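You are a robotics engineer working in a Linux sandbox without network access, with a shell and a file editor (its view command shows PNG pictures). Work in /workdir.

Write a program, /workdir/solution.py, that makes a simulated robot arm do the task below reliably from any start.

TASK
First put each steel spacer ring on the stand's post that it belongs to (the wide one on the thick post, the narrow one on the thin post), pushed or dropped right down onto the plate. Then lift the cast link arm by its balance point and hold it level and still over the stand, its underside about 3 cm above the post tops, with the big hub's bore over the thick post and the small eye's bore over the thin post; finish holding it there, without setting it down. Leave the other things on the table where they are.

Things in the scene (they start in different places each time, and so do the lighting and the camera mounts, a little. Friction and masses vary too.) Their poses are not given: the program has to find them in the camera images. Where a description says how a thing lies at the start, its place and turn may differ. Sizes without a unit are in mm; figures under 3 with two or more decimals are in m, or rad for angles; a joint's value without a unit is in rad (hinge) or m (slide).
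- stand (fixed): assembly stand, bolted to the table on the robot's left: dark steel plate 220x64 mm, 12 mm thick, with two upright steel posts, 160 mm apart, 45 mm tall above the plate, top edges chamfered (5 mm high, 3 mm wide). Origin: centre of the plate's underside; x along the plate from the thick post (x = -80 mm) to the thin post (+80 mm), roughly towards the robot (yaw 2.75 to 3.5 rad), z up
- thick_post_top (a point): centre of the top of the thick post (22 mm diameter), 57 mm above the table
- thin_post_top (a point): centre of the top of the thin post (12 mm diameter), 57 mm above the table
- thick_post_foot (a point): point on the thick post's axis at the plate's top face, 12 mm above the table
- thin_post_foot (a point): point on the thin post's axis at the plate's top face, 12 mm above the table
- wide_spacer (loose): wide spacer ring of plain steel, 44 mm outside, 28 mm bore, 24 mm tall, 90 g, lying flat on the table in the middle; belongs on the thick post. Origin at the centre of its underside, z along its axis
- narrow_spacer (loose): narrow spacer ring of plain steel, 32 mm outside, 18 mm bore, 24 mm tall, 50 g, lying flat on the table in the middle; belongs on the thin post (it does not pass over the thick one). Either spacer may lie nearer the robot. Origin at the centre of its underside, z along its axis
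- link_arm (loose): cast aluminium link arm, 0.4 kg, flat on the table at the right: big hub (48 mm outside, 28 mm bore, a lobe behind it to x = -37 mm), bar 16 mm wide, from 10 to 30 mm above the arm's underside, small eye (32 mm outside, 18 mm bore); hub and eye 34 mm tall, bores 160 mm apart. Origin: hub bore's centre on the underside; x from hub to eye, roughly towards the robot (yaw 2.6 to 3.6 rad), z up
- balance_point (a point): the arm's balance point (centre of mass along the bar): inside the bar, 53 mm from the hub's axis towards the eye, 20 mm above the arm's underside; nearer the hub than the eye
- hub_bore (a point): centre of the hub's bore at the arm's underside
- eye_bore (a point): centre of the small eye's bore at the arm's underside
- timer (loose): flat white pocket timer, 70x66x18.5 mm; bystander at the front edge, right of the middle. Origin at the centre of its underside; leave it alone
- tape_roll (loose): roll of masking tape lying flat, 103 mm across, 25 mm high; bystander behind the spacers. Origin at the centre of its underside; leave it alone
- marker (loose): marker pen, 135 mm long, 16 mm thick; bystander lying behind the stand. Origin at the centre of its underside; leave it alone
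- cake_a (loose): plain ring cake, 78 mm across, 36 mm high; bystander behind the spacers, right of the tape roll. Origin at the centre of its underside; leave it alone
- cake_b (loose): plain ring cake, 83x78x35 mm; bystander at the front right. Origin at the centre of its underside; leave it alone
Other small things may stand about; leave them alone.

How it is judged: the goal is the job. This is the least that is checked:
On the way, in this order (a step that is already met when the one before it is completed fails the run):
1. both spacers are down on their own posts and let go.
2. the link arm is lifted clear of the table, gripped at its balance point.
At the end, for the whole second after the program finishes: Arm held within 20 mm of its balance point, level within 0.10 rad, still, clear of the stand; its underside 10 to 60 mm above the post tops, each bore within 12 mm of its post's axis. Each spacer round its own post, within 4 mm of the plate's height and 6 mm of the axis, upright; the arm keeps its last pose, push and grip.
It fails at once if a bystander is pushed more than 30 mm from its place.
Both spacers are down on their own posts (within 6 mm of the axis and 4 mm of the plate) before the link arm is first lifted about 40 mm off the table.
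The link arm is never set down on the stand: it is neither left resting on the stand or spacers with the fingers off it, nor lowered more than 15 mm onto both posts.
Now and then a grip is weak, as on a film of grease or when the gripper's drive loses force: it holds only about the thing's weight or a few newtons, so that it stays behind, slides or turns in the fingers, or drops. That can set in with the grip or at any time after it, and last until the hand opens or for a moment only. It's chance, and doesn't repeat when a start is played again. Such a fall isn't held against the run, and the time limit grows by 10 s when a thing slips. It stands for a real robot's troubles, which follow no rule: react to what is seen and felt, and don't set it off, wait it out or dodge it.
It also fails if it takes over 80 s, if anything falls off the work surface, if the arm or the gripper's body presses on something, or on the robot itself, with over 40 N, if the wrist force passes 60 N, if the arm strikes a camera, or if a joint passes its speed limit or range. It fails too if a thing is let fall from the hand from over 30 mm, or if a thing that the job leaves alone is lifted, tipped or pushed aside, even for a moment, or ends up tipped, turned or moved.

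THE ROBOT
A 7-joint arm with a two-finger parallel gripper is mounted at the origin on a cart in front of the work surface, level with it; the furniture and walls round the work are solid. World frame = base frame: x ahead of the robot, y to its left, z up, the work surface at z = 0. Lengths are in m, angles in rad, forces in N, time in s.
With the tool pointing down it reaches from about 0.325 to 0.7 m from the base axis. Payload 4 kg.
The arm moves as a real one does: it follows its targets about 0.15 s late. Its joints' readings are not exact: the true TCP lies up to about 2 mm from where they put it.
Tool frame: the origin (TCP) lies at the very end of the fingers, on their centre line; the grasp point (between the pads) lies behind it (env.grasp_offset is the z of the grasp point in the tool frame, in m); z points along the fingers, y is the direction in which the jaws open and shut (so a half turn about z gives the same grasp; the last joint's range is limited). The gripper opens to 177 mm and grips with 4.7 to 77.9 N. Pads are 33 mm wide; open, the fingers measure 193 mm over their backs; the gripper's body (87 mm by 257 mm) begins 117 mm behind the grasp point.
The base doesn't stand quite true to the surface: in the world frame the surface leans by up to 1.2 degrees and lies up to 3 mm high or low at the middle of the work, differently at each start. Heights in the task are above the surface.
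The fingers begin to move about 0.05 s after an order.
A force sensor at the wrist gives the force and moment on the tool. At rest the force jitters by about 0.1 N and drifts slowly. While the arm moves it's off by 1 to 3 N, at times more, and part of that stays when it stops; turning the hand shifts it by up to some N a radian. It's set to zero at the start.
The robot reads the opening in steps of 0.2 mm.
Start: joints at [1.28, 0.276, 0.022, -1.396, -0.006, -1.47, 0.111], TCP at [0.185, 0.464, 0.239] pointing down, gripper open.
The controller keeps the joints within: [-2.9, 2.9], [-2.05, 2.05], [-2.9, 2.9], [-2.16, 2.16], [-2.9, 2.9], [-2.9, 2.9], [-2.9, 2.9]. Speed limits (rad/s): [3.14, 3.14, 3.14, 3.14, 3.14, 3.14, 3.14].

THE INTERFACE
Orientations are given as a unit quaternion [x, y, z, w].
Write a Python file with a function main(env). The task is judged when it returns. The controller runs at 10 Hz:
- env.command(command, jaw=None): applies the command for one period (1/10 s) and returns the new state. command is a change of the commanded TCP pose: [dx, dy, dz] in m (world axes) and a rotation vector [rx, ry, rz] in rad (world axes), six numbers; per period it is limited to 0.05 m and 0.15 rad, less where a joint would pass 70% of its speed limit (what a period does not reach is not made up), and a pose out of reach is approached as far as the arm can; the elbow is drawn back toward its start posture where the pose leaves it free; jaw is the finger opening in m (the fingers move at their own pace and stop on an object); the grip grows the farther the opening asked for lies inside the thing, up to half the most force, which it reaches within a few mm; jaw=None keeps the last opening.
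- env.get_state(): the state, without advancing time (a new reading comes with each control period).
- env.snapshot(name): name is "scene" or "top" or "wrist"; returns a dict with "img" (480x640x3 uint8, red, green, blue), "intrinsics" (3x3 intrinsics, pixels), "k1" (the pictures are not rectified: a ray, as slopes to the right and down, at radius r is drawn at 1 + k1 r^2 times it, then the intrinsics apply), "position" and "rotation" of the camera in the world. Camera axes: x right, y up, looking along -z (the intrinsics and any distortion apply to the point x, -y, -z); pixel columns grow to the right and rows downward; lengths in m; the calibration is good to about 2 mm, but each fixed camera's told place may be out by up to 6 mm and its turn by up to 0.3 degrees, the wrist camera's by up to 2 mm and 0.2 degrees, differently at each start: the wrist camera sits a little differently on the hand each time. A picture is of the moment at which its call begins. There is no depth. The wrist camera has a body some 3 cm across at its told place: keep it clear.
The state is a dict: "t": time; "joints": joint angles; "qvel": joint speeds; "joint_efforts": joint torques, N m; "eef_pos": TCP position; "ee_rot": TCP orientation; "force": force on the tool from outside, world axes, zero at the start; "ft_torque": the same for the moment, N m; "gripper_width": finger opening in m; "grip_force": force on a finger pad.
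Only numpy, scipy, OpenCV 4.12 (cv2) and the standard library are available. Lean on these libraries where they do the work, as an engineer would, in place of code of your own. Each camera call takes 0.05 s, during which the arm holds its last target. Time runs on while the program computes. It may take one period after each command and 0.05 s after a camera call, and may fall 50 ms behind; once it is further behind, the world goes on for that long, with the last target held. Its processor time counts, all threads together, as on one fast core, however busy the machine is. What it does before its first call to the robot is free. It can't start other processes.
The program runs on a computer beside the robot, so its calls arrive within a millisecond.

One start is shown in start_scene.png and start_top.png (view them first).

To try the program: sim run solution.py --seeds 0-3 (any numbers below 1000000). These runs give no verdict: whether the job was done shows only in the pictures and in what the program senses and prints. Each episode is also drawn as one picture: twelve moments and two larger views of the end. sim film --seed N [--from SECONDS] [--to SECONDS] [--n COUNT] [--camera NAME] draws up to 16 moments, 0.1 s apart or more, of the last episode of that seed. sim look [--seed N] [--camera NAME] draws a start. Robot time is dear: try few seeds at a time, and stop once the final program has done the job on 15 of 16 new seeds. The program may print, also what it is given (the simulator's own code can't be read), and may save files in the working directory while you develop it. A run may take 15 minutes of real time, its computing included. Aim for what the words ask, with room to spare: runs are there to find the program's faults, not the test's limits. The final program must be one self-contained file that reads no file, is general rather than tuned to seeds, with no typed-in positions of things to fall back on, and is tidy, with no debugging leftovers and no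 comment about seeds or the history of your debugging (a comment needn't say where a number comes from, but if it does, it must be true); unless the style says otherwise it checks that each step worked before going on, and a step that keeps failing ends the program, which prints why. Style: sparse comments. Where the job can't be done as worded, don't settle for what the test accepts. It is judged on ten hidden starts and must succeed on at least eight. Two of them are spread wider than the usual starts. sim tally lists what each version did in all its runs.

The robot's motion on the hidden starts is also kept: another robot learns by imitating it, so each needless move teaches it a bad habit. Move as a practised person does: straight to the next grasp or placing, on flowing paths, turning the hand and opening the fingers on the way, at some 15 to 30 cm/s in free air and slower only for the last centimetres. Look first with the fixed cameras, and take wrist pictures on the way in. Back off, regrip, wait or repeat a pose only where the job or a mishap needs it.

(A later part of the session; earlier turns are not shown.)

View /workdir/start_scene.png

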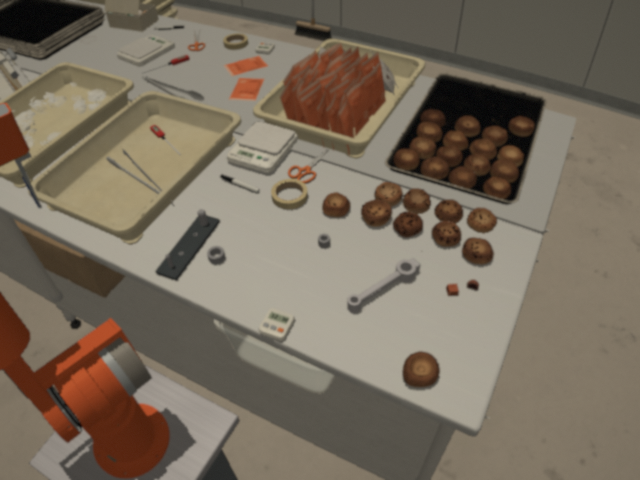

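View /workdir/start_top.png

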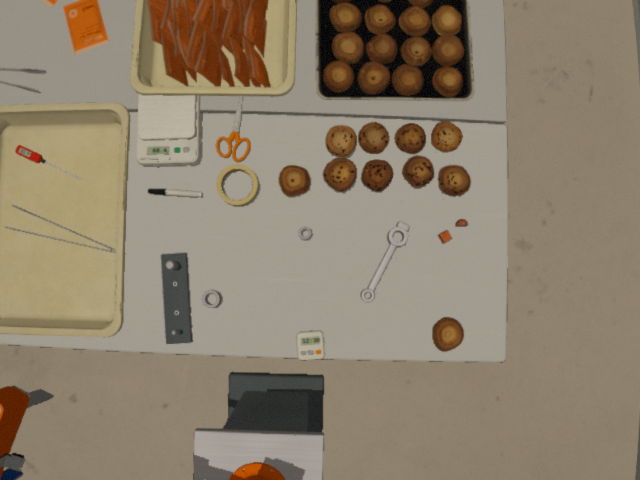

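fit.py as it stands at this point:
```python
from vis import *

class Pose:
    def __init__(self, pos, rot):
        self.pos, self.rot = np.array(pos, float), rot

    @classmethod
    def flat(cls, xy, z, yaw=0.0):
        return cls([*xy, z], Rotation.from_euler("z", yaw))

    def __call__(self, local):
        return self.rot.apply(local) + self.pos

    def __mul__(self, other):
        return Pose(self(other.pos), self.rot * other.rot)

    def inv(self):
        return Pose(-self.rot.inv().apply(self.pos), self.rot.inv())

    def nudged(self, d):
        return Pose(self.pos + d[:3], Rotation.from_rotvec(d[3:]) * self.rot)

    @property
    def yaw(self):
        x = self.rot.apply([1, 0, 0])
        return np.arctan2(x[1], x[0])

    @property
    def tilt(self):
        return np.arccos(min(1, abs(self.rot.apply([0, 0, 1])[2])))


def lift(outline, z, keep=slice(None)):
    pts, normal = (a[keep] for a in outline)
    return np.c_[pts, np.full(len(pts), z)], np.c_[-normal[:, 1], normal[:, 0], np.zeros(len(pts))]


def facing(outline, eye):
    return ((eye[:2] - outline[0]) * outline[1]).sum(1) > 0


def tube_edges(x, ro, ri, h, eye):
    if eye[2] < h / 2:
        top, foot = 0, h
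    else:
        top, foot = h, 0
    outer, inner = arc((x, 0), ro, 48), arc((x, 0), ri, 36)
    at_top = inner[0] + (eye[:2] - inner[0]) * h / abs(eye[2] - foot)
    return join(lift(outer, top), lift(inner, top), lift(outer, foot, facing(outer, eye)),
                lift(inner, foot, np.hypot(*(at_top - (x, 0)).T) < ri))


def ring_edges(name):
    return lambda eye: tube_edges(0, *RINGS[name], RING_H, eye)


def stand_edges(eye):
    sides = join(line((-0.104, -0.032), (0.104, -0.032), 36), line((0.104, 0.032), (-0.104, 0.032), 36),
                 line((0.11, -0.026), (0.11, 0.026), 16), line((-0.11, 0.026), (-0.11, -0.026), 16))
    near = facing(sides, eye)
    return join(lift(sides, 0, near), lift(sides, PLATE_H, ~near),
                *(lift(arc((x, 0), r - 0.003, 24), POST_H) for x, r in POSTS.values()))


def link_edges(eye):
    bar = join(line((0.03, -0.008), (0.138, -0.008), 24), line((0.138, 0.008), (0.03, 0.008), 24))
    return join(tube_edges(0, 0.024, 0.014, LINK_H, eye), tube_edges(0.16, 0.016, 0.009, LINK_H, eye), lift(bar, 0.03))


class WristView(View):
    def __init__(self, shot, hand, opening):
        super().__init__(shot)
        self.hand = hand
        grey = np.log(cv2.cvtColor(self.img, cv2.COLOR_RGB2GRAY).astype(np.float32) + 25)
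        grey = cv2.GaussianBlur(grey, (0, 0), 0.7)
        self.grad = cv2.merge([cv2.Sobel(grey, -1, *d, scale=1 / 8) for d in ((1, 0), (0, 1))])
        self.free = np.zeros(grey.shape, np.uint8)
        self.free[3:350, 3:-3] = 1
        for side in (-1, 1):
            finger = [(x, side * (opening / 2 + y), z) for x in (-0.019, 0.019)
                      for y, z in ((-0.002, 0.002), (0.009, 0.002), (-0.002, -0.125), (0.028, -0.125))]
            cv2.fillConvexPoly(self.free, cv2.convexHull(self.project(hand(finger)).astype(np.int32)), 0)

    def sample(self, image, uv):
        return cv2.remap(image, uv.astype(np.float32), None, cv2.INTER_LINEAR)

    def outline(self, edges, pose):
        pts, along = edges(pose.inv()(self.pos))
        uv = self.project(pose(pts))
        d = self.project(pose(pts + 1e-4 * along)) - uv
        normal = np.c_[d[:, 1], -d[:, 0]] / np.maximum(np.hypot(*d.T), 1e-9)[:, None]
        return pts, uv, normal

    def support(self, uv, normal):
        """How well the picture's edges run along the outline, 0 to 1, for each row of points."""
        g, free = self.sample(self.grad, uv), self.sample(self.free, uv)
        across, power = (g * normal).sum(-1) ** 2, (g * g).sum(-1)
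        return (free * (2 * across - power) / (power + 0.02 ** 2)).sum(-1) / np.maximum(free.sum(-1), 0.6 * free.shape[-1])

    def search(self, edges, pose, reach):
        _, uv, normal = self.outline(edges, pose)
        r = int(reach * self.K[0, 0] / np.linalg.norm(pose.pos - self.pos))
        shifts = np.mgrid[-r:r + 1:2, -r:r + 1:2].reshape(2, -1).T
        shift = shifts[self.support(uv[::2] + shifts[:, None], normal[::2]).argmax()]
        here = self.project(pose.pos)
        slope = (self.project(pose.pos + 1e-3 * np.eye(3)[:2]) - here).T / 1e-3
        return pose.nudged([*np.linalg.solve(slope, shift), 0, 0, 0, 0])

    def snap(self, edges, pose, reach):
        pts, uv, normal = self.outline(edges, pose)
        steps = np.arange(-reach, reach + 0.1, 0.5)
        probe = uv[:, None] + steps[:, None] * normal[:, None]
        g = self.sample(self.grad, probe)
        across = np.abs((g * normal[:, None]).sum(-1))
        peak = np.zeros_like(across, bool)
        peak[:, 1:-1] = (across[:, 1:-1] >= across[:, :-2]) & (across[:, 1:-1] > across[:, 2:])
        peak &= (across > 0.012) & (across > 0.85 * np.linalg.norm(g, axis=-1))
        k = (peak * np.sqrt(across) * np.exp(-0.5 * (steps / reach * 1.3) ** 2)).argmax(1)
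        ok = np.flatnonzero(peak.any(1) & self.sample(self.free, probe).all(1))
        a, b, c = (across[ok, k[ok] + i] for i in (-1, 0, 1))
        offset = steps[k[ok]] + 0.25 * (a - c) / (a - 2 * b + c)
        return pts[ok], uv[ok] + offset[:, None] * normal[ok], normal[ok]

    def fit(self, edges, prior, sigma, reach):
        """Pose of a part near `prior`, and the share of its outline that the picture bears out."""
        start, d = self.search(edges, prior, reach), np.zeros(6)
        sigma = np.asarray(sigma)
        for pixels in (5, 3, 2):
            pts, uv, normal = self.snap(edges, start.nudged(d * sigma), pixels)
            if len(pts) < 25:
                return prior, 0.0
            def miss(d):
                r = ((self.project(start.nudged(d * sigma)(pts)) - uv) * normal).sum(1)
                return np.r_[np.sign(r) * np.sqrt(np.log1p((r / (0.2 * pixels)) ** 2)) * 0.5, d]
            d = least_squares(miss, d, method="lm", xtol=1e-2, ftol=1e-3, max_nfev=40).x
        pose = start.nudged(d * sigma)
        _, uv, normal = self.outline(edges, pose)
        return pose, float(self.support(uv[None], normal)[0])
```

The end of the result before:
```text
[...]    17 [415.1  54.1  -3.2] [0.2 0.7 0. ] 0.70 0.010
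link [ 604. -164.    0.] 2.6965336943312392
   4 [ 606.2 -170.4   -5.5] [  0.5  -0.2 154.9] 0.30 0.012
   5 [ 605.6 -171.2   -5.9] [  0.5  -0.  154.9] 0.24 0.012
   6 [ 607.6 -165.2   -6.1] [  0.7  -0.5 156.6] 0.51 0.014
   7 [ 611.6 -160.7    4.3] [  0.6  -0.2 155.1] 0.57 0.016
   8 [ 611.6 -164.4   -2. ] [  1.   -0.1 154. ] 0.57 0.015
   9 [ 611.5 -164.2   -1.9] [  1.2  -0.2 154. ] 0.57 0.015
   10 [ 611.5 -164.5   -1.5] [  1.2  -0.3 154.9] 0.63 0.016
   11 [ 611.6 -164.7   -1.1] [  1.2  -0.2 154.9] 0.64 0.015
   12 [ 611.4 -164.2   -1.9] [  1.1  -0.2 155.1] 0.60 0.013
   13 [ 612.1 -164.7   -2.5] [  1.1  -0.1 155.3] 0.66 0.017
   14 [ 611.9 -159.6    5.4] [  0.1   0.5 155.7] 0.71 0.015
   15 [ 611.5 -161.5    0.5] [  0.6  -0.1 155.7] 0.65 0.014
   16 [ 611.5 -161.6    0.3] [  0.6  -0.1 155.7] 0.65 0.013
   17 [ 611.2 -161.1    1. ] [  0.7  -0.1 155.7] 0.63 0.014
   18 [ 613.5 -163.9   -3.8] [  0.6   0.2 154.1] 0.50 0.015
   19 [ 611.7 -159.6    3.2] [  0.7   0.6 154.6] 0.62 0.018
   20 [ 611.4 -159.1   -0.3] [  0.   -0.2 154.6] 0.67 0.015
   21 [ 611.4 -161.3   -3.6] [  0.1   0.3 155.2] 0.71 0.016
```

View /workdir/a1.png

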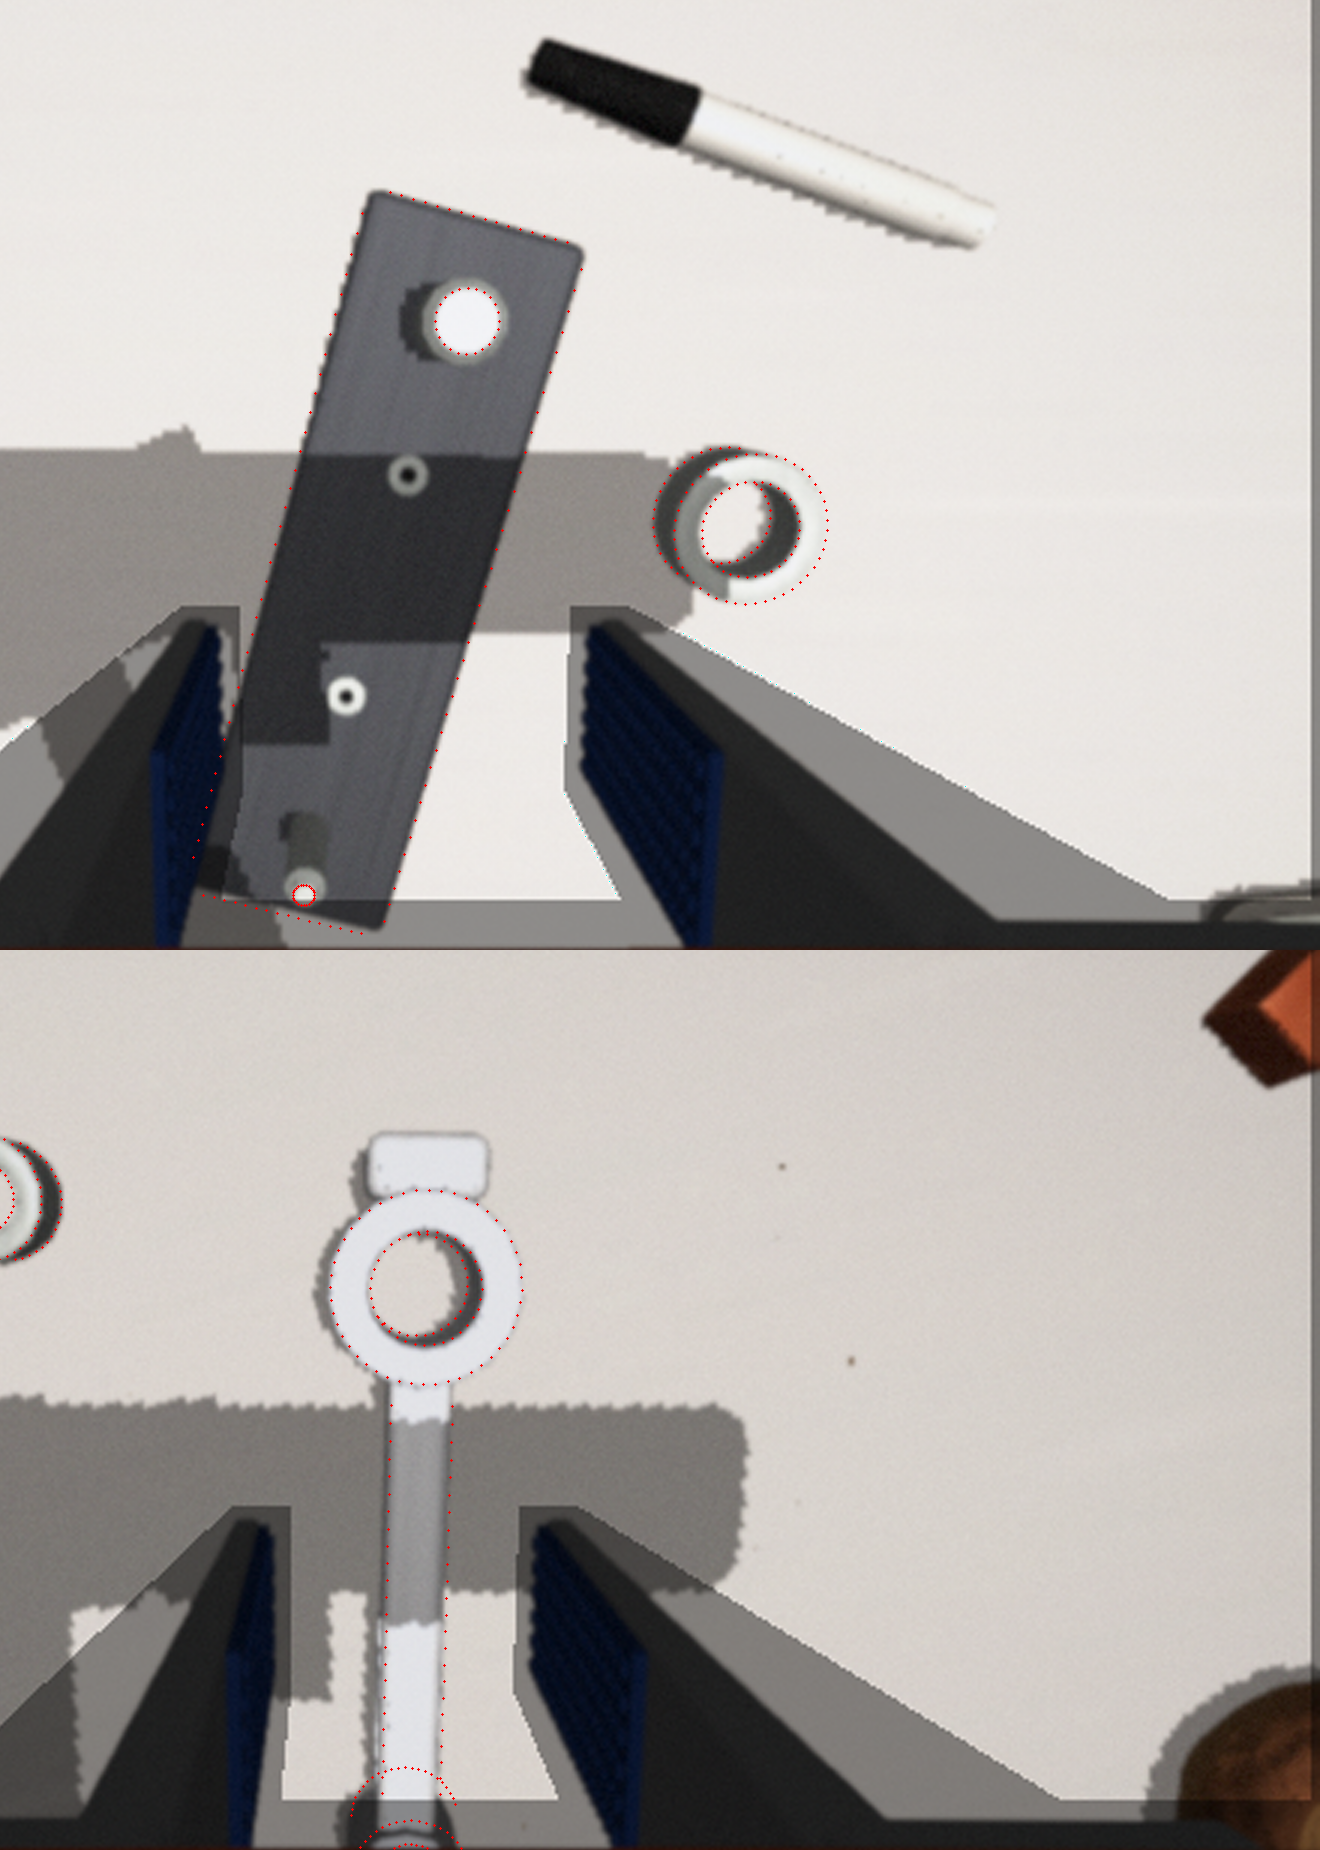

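```bash
cd /workdir; python3 - <<'E'
s=open('fit.py').read()
s=s.replace('''        grey = np.log(cv2.cvtColor(self.img, cv2.COLOR_RGB2GRAY).astype(np.float32) + 25)
        grey = cv2.GaussianBlur(grey, (0, 0), 0.7)
''','''        grey = cv2.GaussianBlur(cv2.cvtColor(self.img, cv2.COLOR_RGB2GRAY).astype(np.float32), (0, 0), 0.7) / 140
''')
open('fit.py','w').write(s)
E
cat > t3.py <<'E'
from fit import *
import pickle,time
np.set_printoptions(precision=2,suppress=True,linewidth=200)
for k in (1,2):
    d=pickle.load(open(f'd/p{k}.pk','rb'))
    parts={'stand':(stand_edges,Pose.flat(d['st'][1],0,d['st'][2])),'wide':(ring_edges('wide'),Pose.flat(d['P'][0],0)),'narrow':(ring_edges('narrow'),Pose.flat(d['P'][1],0)),'link':(link_edges,Pose.flat(d['l'][1],0,d['l'][2]))}
    V=[WristView(w,Pose(s['eef_pos'],Rotation.from_quat(s['ee_rot'])),s['gripper_width']) for w,s in d['shots']]
    obs=[];P=[]
    for j,(n,(e,p)) in enumerate(parts.items()):
        z=[]
        for i,v in enumerate(V):
            q,sc=v.fit(e,p,[.01,.01,.008,.012,.012,.03],.016)
            if sc>.55: obs.append((j,i,*v.snap(e,q,2)));z.append(q.pos[2]*1e3)
        P.append(p);print(n,np.array(z))
    K0=V[0].K.copy();k0=V[0].k1;A=[(v.pos.copy(),v.axes.copy()) for v in V]
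    for mode in ([],[0,1,2,3,4,5],[6],[6,7],list(range(10))):
        def res(x,split=False):
            c=np.zeros(10);c[mode]=x[24:]
            for v,(p,a) in zip(V,A):
                v.pos=p+a@c[:3]*1e-3;v.axes=a@Rotation.from_rotvec(c[3:6]*np.pi/180).as_matrix();v.K=K0.copy();v.K[[0,1],[0,1]]*=1+c[6]/100;v.k1=k0+c[7]/100;v.K[:2,2]+=c[8:]
            Q=[p.nudged(x[6*j:6*j+6]) for j,p in enumerate(P)]
            r=[((V[i].project(Q[j](pts))-uv)*n).sum(1) for j,i,pts,uv,n in obs]
            if split: return r,Q
            return np.concatenate(r+[x[:24]*10,x[24:]*.3])
        o=least_squares(res,np.zeros(24+len(mode)),loss='soft_l1',f_scale=.3,x_scale='jac')
        r,Q=res(o.x,True)
        print(mode,'cost %.0f'%o.cost,'med %.3f'%np.median(abs(np.concatenate(r))),o.x[24:]);print('    ',[q.pos*1e3 for q in Q],np.degrees(Q[0].rot.as_euler('xyz')))
E
python3 t3.py
```

```text
stand [-13.11  -3.3   -3.14  -0.05  -0.17  -2.16  -2.67  -5.83  -6.24  -6.35  -6.32  -6.38  -8.09]
wide [-3.13 -1.94 -3.2  -3.6  -4.78 -3.65 -2.2  -2.49 -1.54 -1.15 -1.9  -4.27]
narrow [-2.91 -1.54 -1.9  -3.85  0.07  0.34  0.41  0.75 -5.06  0.03 -1.08 -0.61]
link [ 0.69  0.84 -3.8  -3.84]
[] cost 502 med 0.430 []
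     [array([505.48, 184.58,  -2.67]), array([524.14,  78.19,  -0.93]), array([ 695.81, -118.43,    5.2 ]), array([ 642.96, -218.63,   -0.66])] [  0.26   1.01 165.31]
[0, 1, 2, 3, 4, 5] cost 434 med 0.395 [ 1.11  0.52  0.07 -0.07  0.17 -0.03]
     [array([504.58, 182.33,  -2.08]), array([523.61,  76.26,   0.74]), array([ 694.72, -120.33,    5.74]), array([ 641.74, -220.27,    0.38])] [  0.48   0.89 165.39]
[6] cost 499 med 0.428 [-1.18]
     [array([506.23, 184.61,   0.95]), array([524.96,  78.18,   2.97]), array([ 696.54, -118.51,    8.25]), array([ 643.63, -218.86,    2.72])] [  0.16   1.02 165.29]
[6, 7] cost 465 med 0.402 [-1.39 -0.91]
     [array([506.42, 184.62,   2.31]), array([525.36,  78.24,   4.9 ]), array([ 696.89, -118.67,   10.44]), array([ 643.89, -218.82,    4.94])] [  0.12   0.97 165.27]
[0, 1, 2, 3, 4, 5, 6, 7, 8, 9] cost 412 med 0.376 [ 1.32  1.5   0.48  0.17 -0.45 -0.08 -1.28 -1.44 -3.67 -1.72]
     [array([504.49, 182.79,   2.82]), array([523.4 ,  76.5 ,   4.78]), array([ 694.73, -120.01,   10.63]), array([ 641.62, -219.99,    4.44])] [  0.18   0.95 165.31]
stand [-4.54 -3.54  4.72  7.63  4.7   4.7   1.52 -1.68 -1.87 -1.17 -0.78 -1.89 -1.85 -0.45 -0.4  -0.39 -0.58 -3.4 ]
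wide [-2.68 -1.74 -1.14 -0.67  0.04  3.48  3.01  3.35  3.46  3.67  3.33  1.84  2.03  2.22  2.88  1.52 -0.33]
narrow [-5.81  0.43  3.81  3.65 -2.5 ]
link [-3.42 -0.44 -0.83 -0.   -0.19 -0.95 -1.54  4.88  0.2   0.13  0.66  2.51 -0.55 -3.28]
[] cost 942 med 0.507 []
     [array([527.56, 180.98,   6.12]), array([538.52,  -0.9 ,   6.91]), array([417.74,  53.83,   7.18]), array([ 611.29, -160.12,    4.99])] [  0.83  -0.77 173.64]
[0, 1, 2, 3, 4, 5] cost 906 med 0.472 [-0.93 -1.63 -0.12  0.1   0.18 -0.  ]
     [array([529.64, 180.86,   5.36]), array([540.73,  -1.14,   6.65]), array([419.78,  53.67,   6.32]), array([ 613.44, -160.9 ,    4.34])] [  1.05  -0.65 173.64]
[6] cost 933 med 0.494 [-0.94]
     [array([528.09, 181.01,   8.78]), array([539.11,  -0.96,   9.69]), array([418.38,  53.82,  10.3 ]), array([ 611.74, -160.41,    7.18])] [  0.63  -0.8  173.62]
[6, 7] cost 879 med 0.481 [-0.74 -1.32]
     [array([528.31, 181.12,   9.8 ]), array([539.18,  -0.97,  10.27]), array([418.73,  53.8 ,  11.6 ]), array([ 611.97, -160.24,    8.79])] [  0.32  -0.68 173.61]
[0, 1, 2, 3, 4, 5, 6, 7, 8, 9] cost 856 med 0.482 [-0.4  -0.19  0.44 -0.04 -0.07 -0.06 -0.63 -1.51 -0.32  1.69]
     [array([529.32, 181.91,   8.8 ]), array([540.36,  -0.48,   8.85]), array([419.69,  54.29,   9.55]), array([ 613.23, -160.03,    7.18])] [  0.25  -0.56 173.59]
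```

```bash
cd /workdir; cat > t4.py <<'E'
exec(open('t3.py').read().split("    K0=")[0].replace("for k in (1,2):","for k in (2,):"))
Q=[Pose.flat((.52756,.18098),.006,np.radians(173.6)),Pose.flat((.5385,-.0009),.006)]
for j,i,pts,uv,n in obs:
    if j>1: continue
    v=V[i];e=[stand_edges,ring_edges('wide')][j]
    o=least_squares(lambda d:np.r_[((v.project(Q[j].nudged([d[0],d[1],0,0,0,d[2]])(pts))-uv)*n).sum(1),d[2]],np.zeros(3),loss='soft_l1',f_scale=.3,x_scale=1e-3)
    r=-o.fun[:-1]
    if j==0: G=[(pts[:,1]<-.031),(pts[:,1]>.031),pts[:,0]>.109,pts[:,0]<-.109,(pts[:,2]>.05)&(pts[:,0]<0),(pts[:,2]>.05)&(pts[:,0]>0)]
    else:
        rr=np.hypot(*pts[:,:2].T);G=[(rr>.02)&(pts[:,2]>0),(rr<.02)&(pts[:,2]>0),(rr>.02)&(pts[:,2]==0),(rr<.02)&(pts[:,2]==0)]
    print(j,i,o.x*1e3,'med %.2f'%np.median(abs(r)),np.array([np.median(r[g]) if g.any() else np.nan for g in G]),v.project(Q[j].pos).round(),'%.2f'%np.abs(d['shots'][i][1]['qvel']).max())
a=V[9].img[200:300,270:380];b=V[9].img[100:300,30:170]
cv2.imwrite('a.png',np.hstack([cv2.resize(a,None,fx=10,fy=10,interpolation=0),cv2.resize(b,None,fx=5,fy=5,interpolation=0)])[...,::-1])
E
python3 t4.py
```

View /workdir/a.png

```text
stand [-4.54 -3.54  4.72  7.63  4.7   4.7   1.52 -1.68 -1.87 -1.17 -0.78 -1.89 -1.85 -0.45 -0.4  -0.39 -0.58 -3.4 ]
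wide [-2.68 -1.74 -1.14 -0.67  0.04  3.48  3.01  3.35  3.46  3.67  3.33  1.84  2.03  2.22  2.88  1.52 -0.33]
narrow [-5.81  0.43  3.81  3.65 -2.5 ]
link [-3.42 -0.44 -0.83 -0.   -0.19 -0.95 -1.54  4.88  0.2   0.13  0.66  2.51 -0.55 -3.28]
0 1 [ 0.34 -1.24  4.17] med 0.35 [ 0.3   1.71 -0.21   nan   nan -0.23] [623. 230.] 0.39
0 2 [ 0.5  -0.62  6.11] med 0.68 [ 0.32  1.67  2.35  3.39  0.34 -0.16] [513. 166.] 0.55
0 3 [-0.62  0.04  5.78] med 0.46 [0.15 0.74 0.28 0.56 0.05 0.01] [386. 183.] 0.49
0 4 [-0.15  0.07  1.09] med 0.19 [0.09 0.15  nan 0.18 0.34 0.45] [319. 236.] 0.18
0 5 [0.14 0.02 0.24] med 0.24 [0.09 0.16  nan 0.5  0.34  nan] [320. 244.] 0.10
0 6 [ 0.23 -0.07 -0.2 ] med 0.24 [0.17 0.12  nan 0.55 0.21  nan] [293. 247.] 0.27
0 7 [ 0.37 -0.09  2.39] med 0.51 [ 0.59  0.44   nan  0.51 -0.06   nan] [201. 252.] 0.40
0 8 [0.39 0.46 0.57] med 0.83 [0.88 1.26  nan 0.32 0.04  nan] [115. 259.] 0.19
0 9 [0.43 0.59 0.63] med 0.86 [1.22 1.19  nan 0.35 0.09  nan] [106. 260.] 0.06
0 10 [ 0.5   0.54 -0.5 ] med 1.01 [1.2  1.52  nan 0.35 0.12  nan] [ 89. 268.] 0.30
0 11 [0.4  0.66 2.2 ] med 1.11 [ 1.38  1.33   nan  0.11 -0.9    nan] [ 70. 277.] 0.04
0 12 [ 0.41  0.47 -0.18] med 0.95 [1.09 1.31  nan 0.34 0.09  nan] [105. 260.] 0.04
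0 13 [ 0.31  0.55 -2.93] med 1.06 [1.11 1.24  nan 0.37 0.17  nan] [114. 237.] 0.39
0 14 [-0.06  0.67 -8.13] med 0.79 [ 1.46  0.8   0.1    nan -0.42 -0.05] [145. 156.] 0.40
0 15 [ 0.28  0.7  -5.95] med 0.43 [ 1.7   0.49 -0.08   nan   nan -0.08] [157. 115.] 0.02
0 16 [ 0.3   0.74 -5.7 ] med 0.42 [ 1.69  0.43 -0.16   nan   nan -0.08] [156. 115.] 0.00
0 17 [ 0.16  0.83 -6.97] med 0.64 [ 1.65  0.66 -0.02   nan -0.32 -0.01] [130. 143.] 0.27
0 18 [ 0.2   1.85 -4.05] med 0.35 [ 2.19  0.25   nan -0.03   nan   nan] [ 58. 254.] 0.49
1 3 [   0.3     0.12 -196.78] med 0.37 [ 0.06 -0.33  0.6  -0.8 ] [578. 212.] 0.49
1 4 [   0.2    -0.17 -184.01] med 0.40 [ 0.11 -0.3   0.61 -0.85] [521. 226.] 0.18
1 5 [   0.16   -0.23 -174.46] med 0.44 [ 0.17 -0.3   0.52 -0.69] [522. 231.] 0.10
1 6 [   0.18   -0.22 -171.19] med 0.47 [ 0.1  -0.31  0.6  -0.8 ] [497. 234.] 0.27
1 7 [   0.33   -0.25 -178.23] med 0.34 [-0.03 -0.24  0.46 -0.32] [411. 239.] 0.40
1 8 [  -0.14   -0.08 -113.64] med 0.36 [ 0.06  0.18  0.04 -0.29] [331. 245.] 0.19
1 9 [  -0.03   -0.1  -138.37] med 0.40 [ 0.    0.19  0.02 -0.36] [324. 246.] 0.06
1 10 [  -0.01   -0.07 -148.26] med 0.43 [ 0.01  0.02  0.15 -0.59] [326. 253.] 0.30
1 11 [   0.06   -0.14 -145.21] med 0.46 [ 0.03 -0.08  0.13 -0.81] [326. 260.] 0.04
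1 12 [  -0.14    0.   -115.61] med 0.35 [ 0.01  0.24 -0.04 -0.27] [324. 246.] 0.04
1 13 [   0.06   -0.28 -109.05] med 0.44 [ 0.22  0.17 -0.45 -0.18] [334. 222.] 0.39
1 14 [   0.89   -0.3  -166.64] med 0.44 [ 0.16 -0.02 -0.74  0.3 ] [374. 141.] 0.40
1 15 [   0.89   -0.24 -166.27] med 0.40 [ 0.25 -0.08 -0.38 -0.05] [391.  99.] 0.02
1 16 [   0.85   -0.26 -162.07] med 0.35 [ 0.32 -0.14 -0.23 -0.16] [391.  99.] 0.00
1 17 [   1.07   -0.11 -148.04] med 0.43 [ 0.09  0.04 -0.56  0.35] [361. 117.] 0.27
1 18 [  -0.53   -0.13 -172.15] med 0.56 [ 0.08  0.54 -0.5  -0.28] [268. 195.] 0.49
1 19 [  0.26   0.34 173.04] med 0.53 [-0.03 -0.33  0.53 -1.08] [203. 298.] 0.43
```

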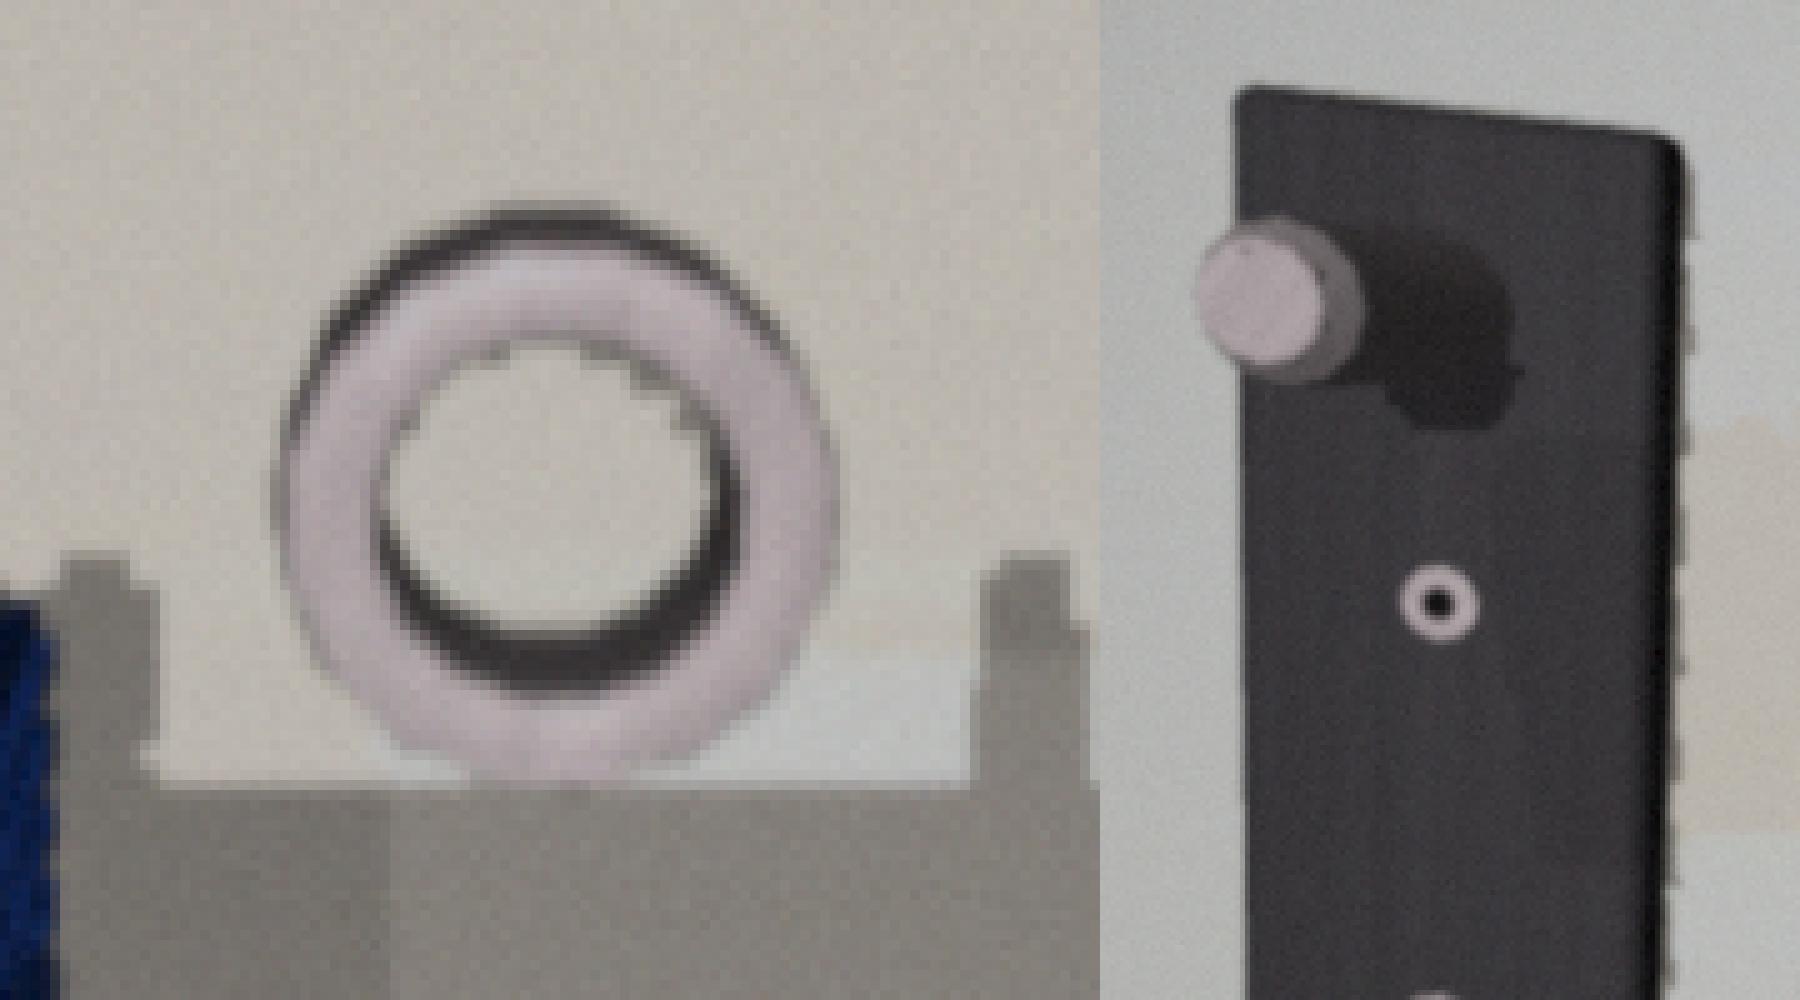

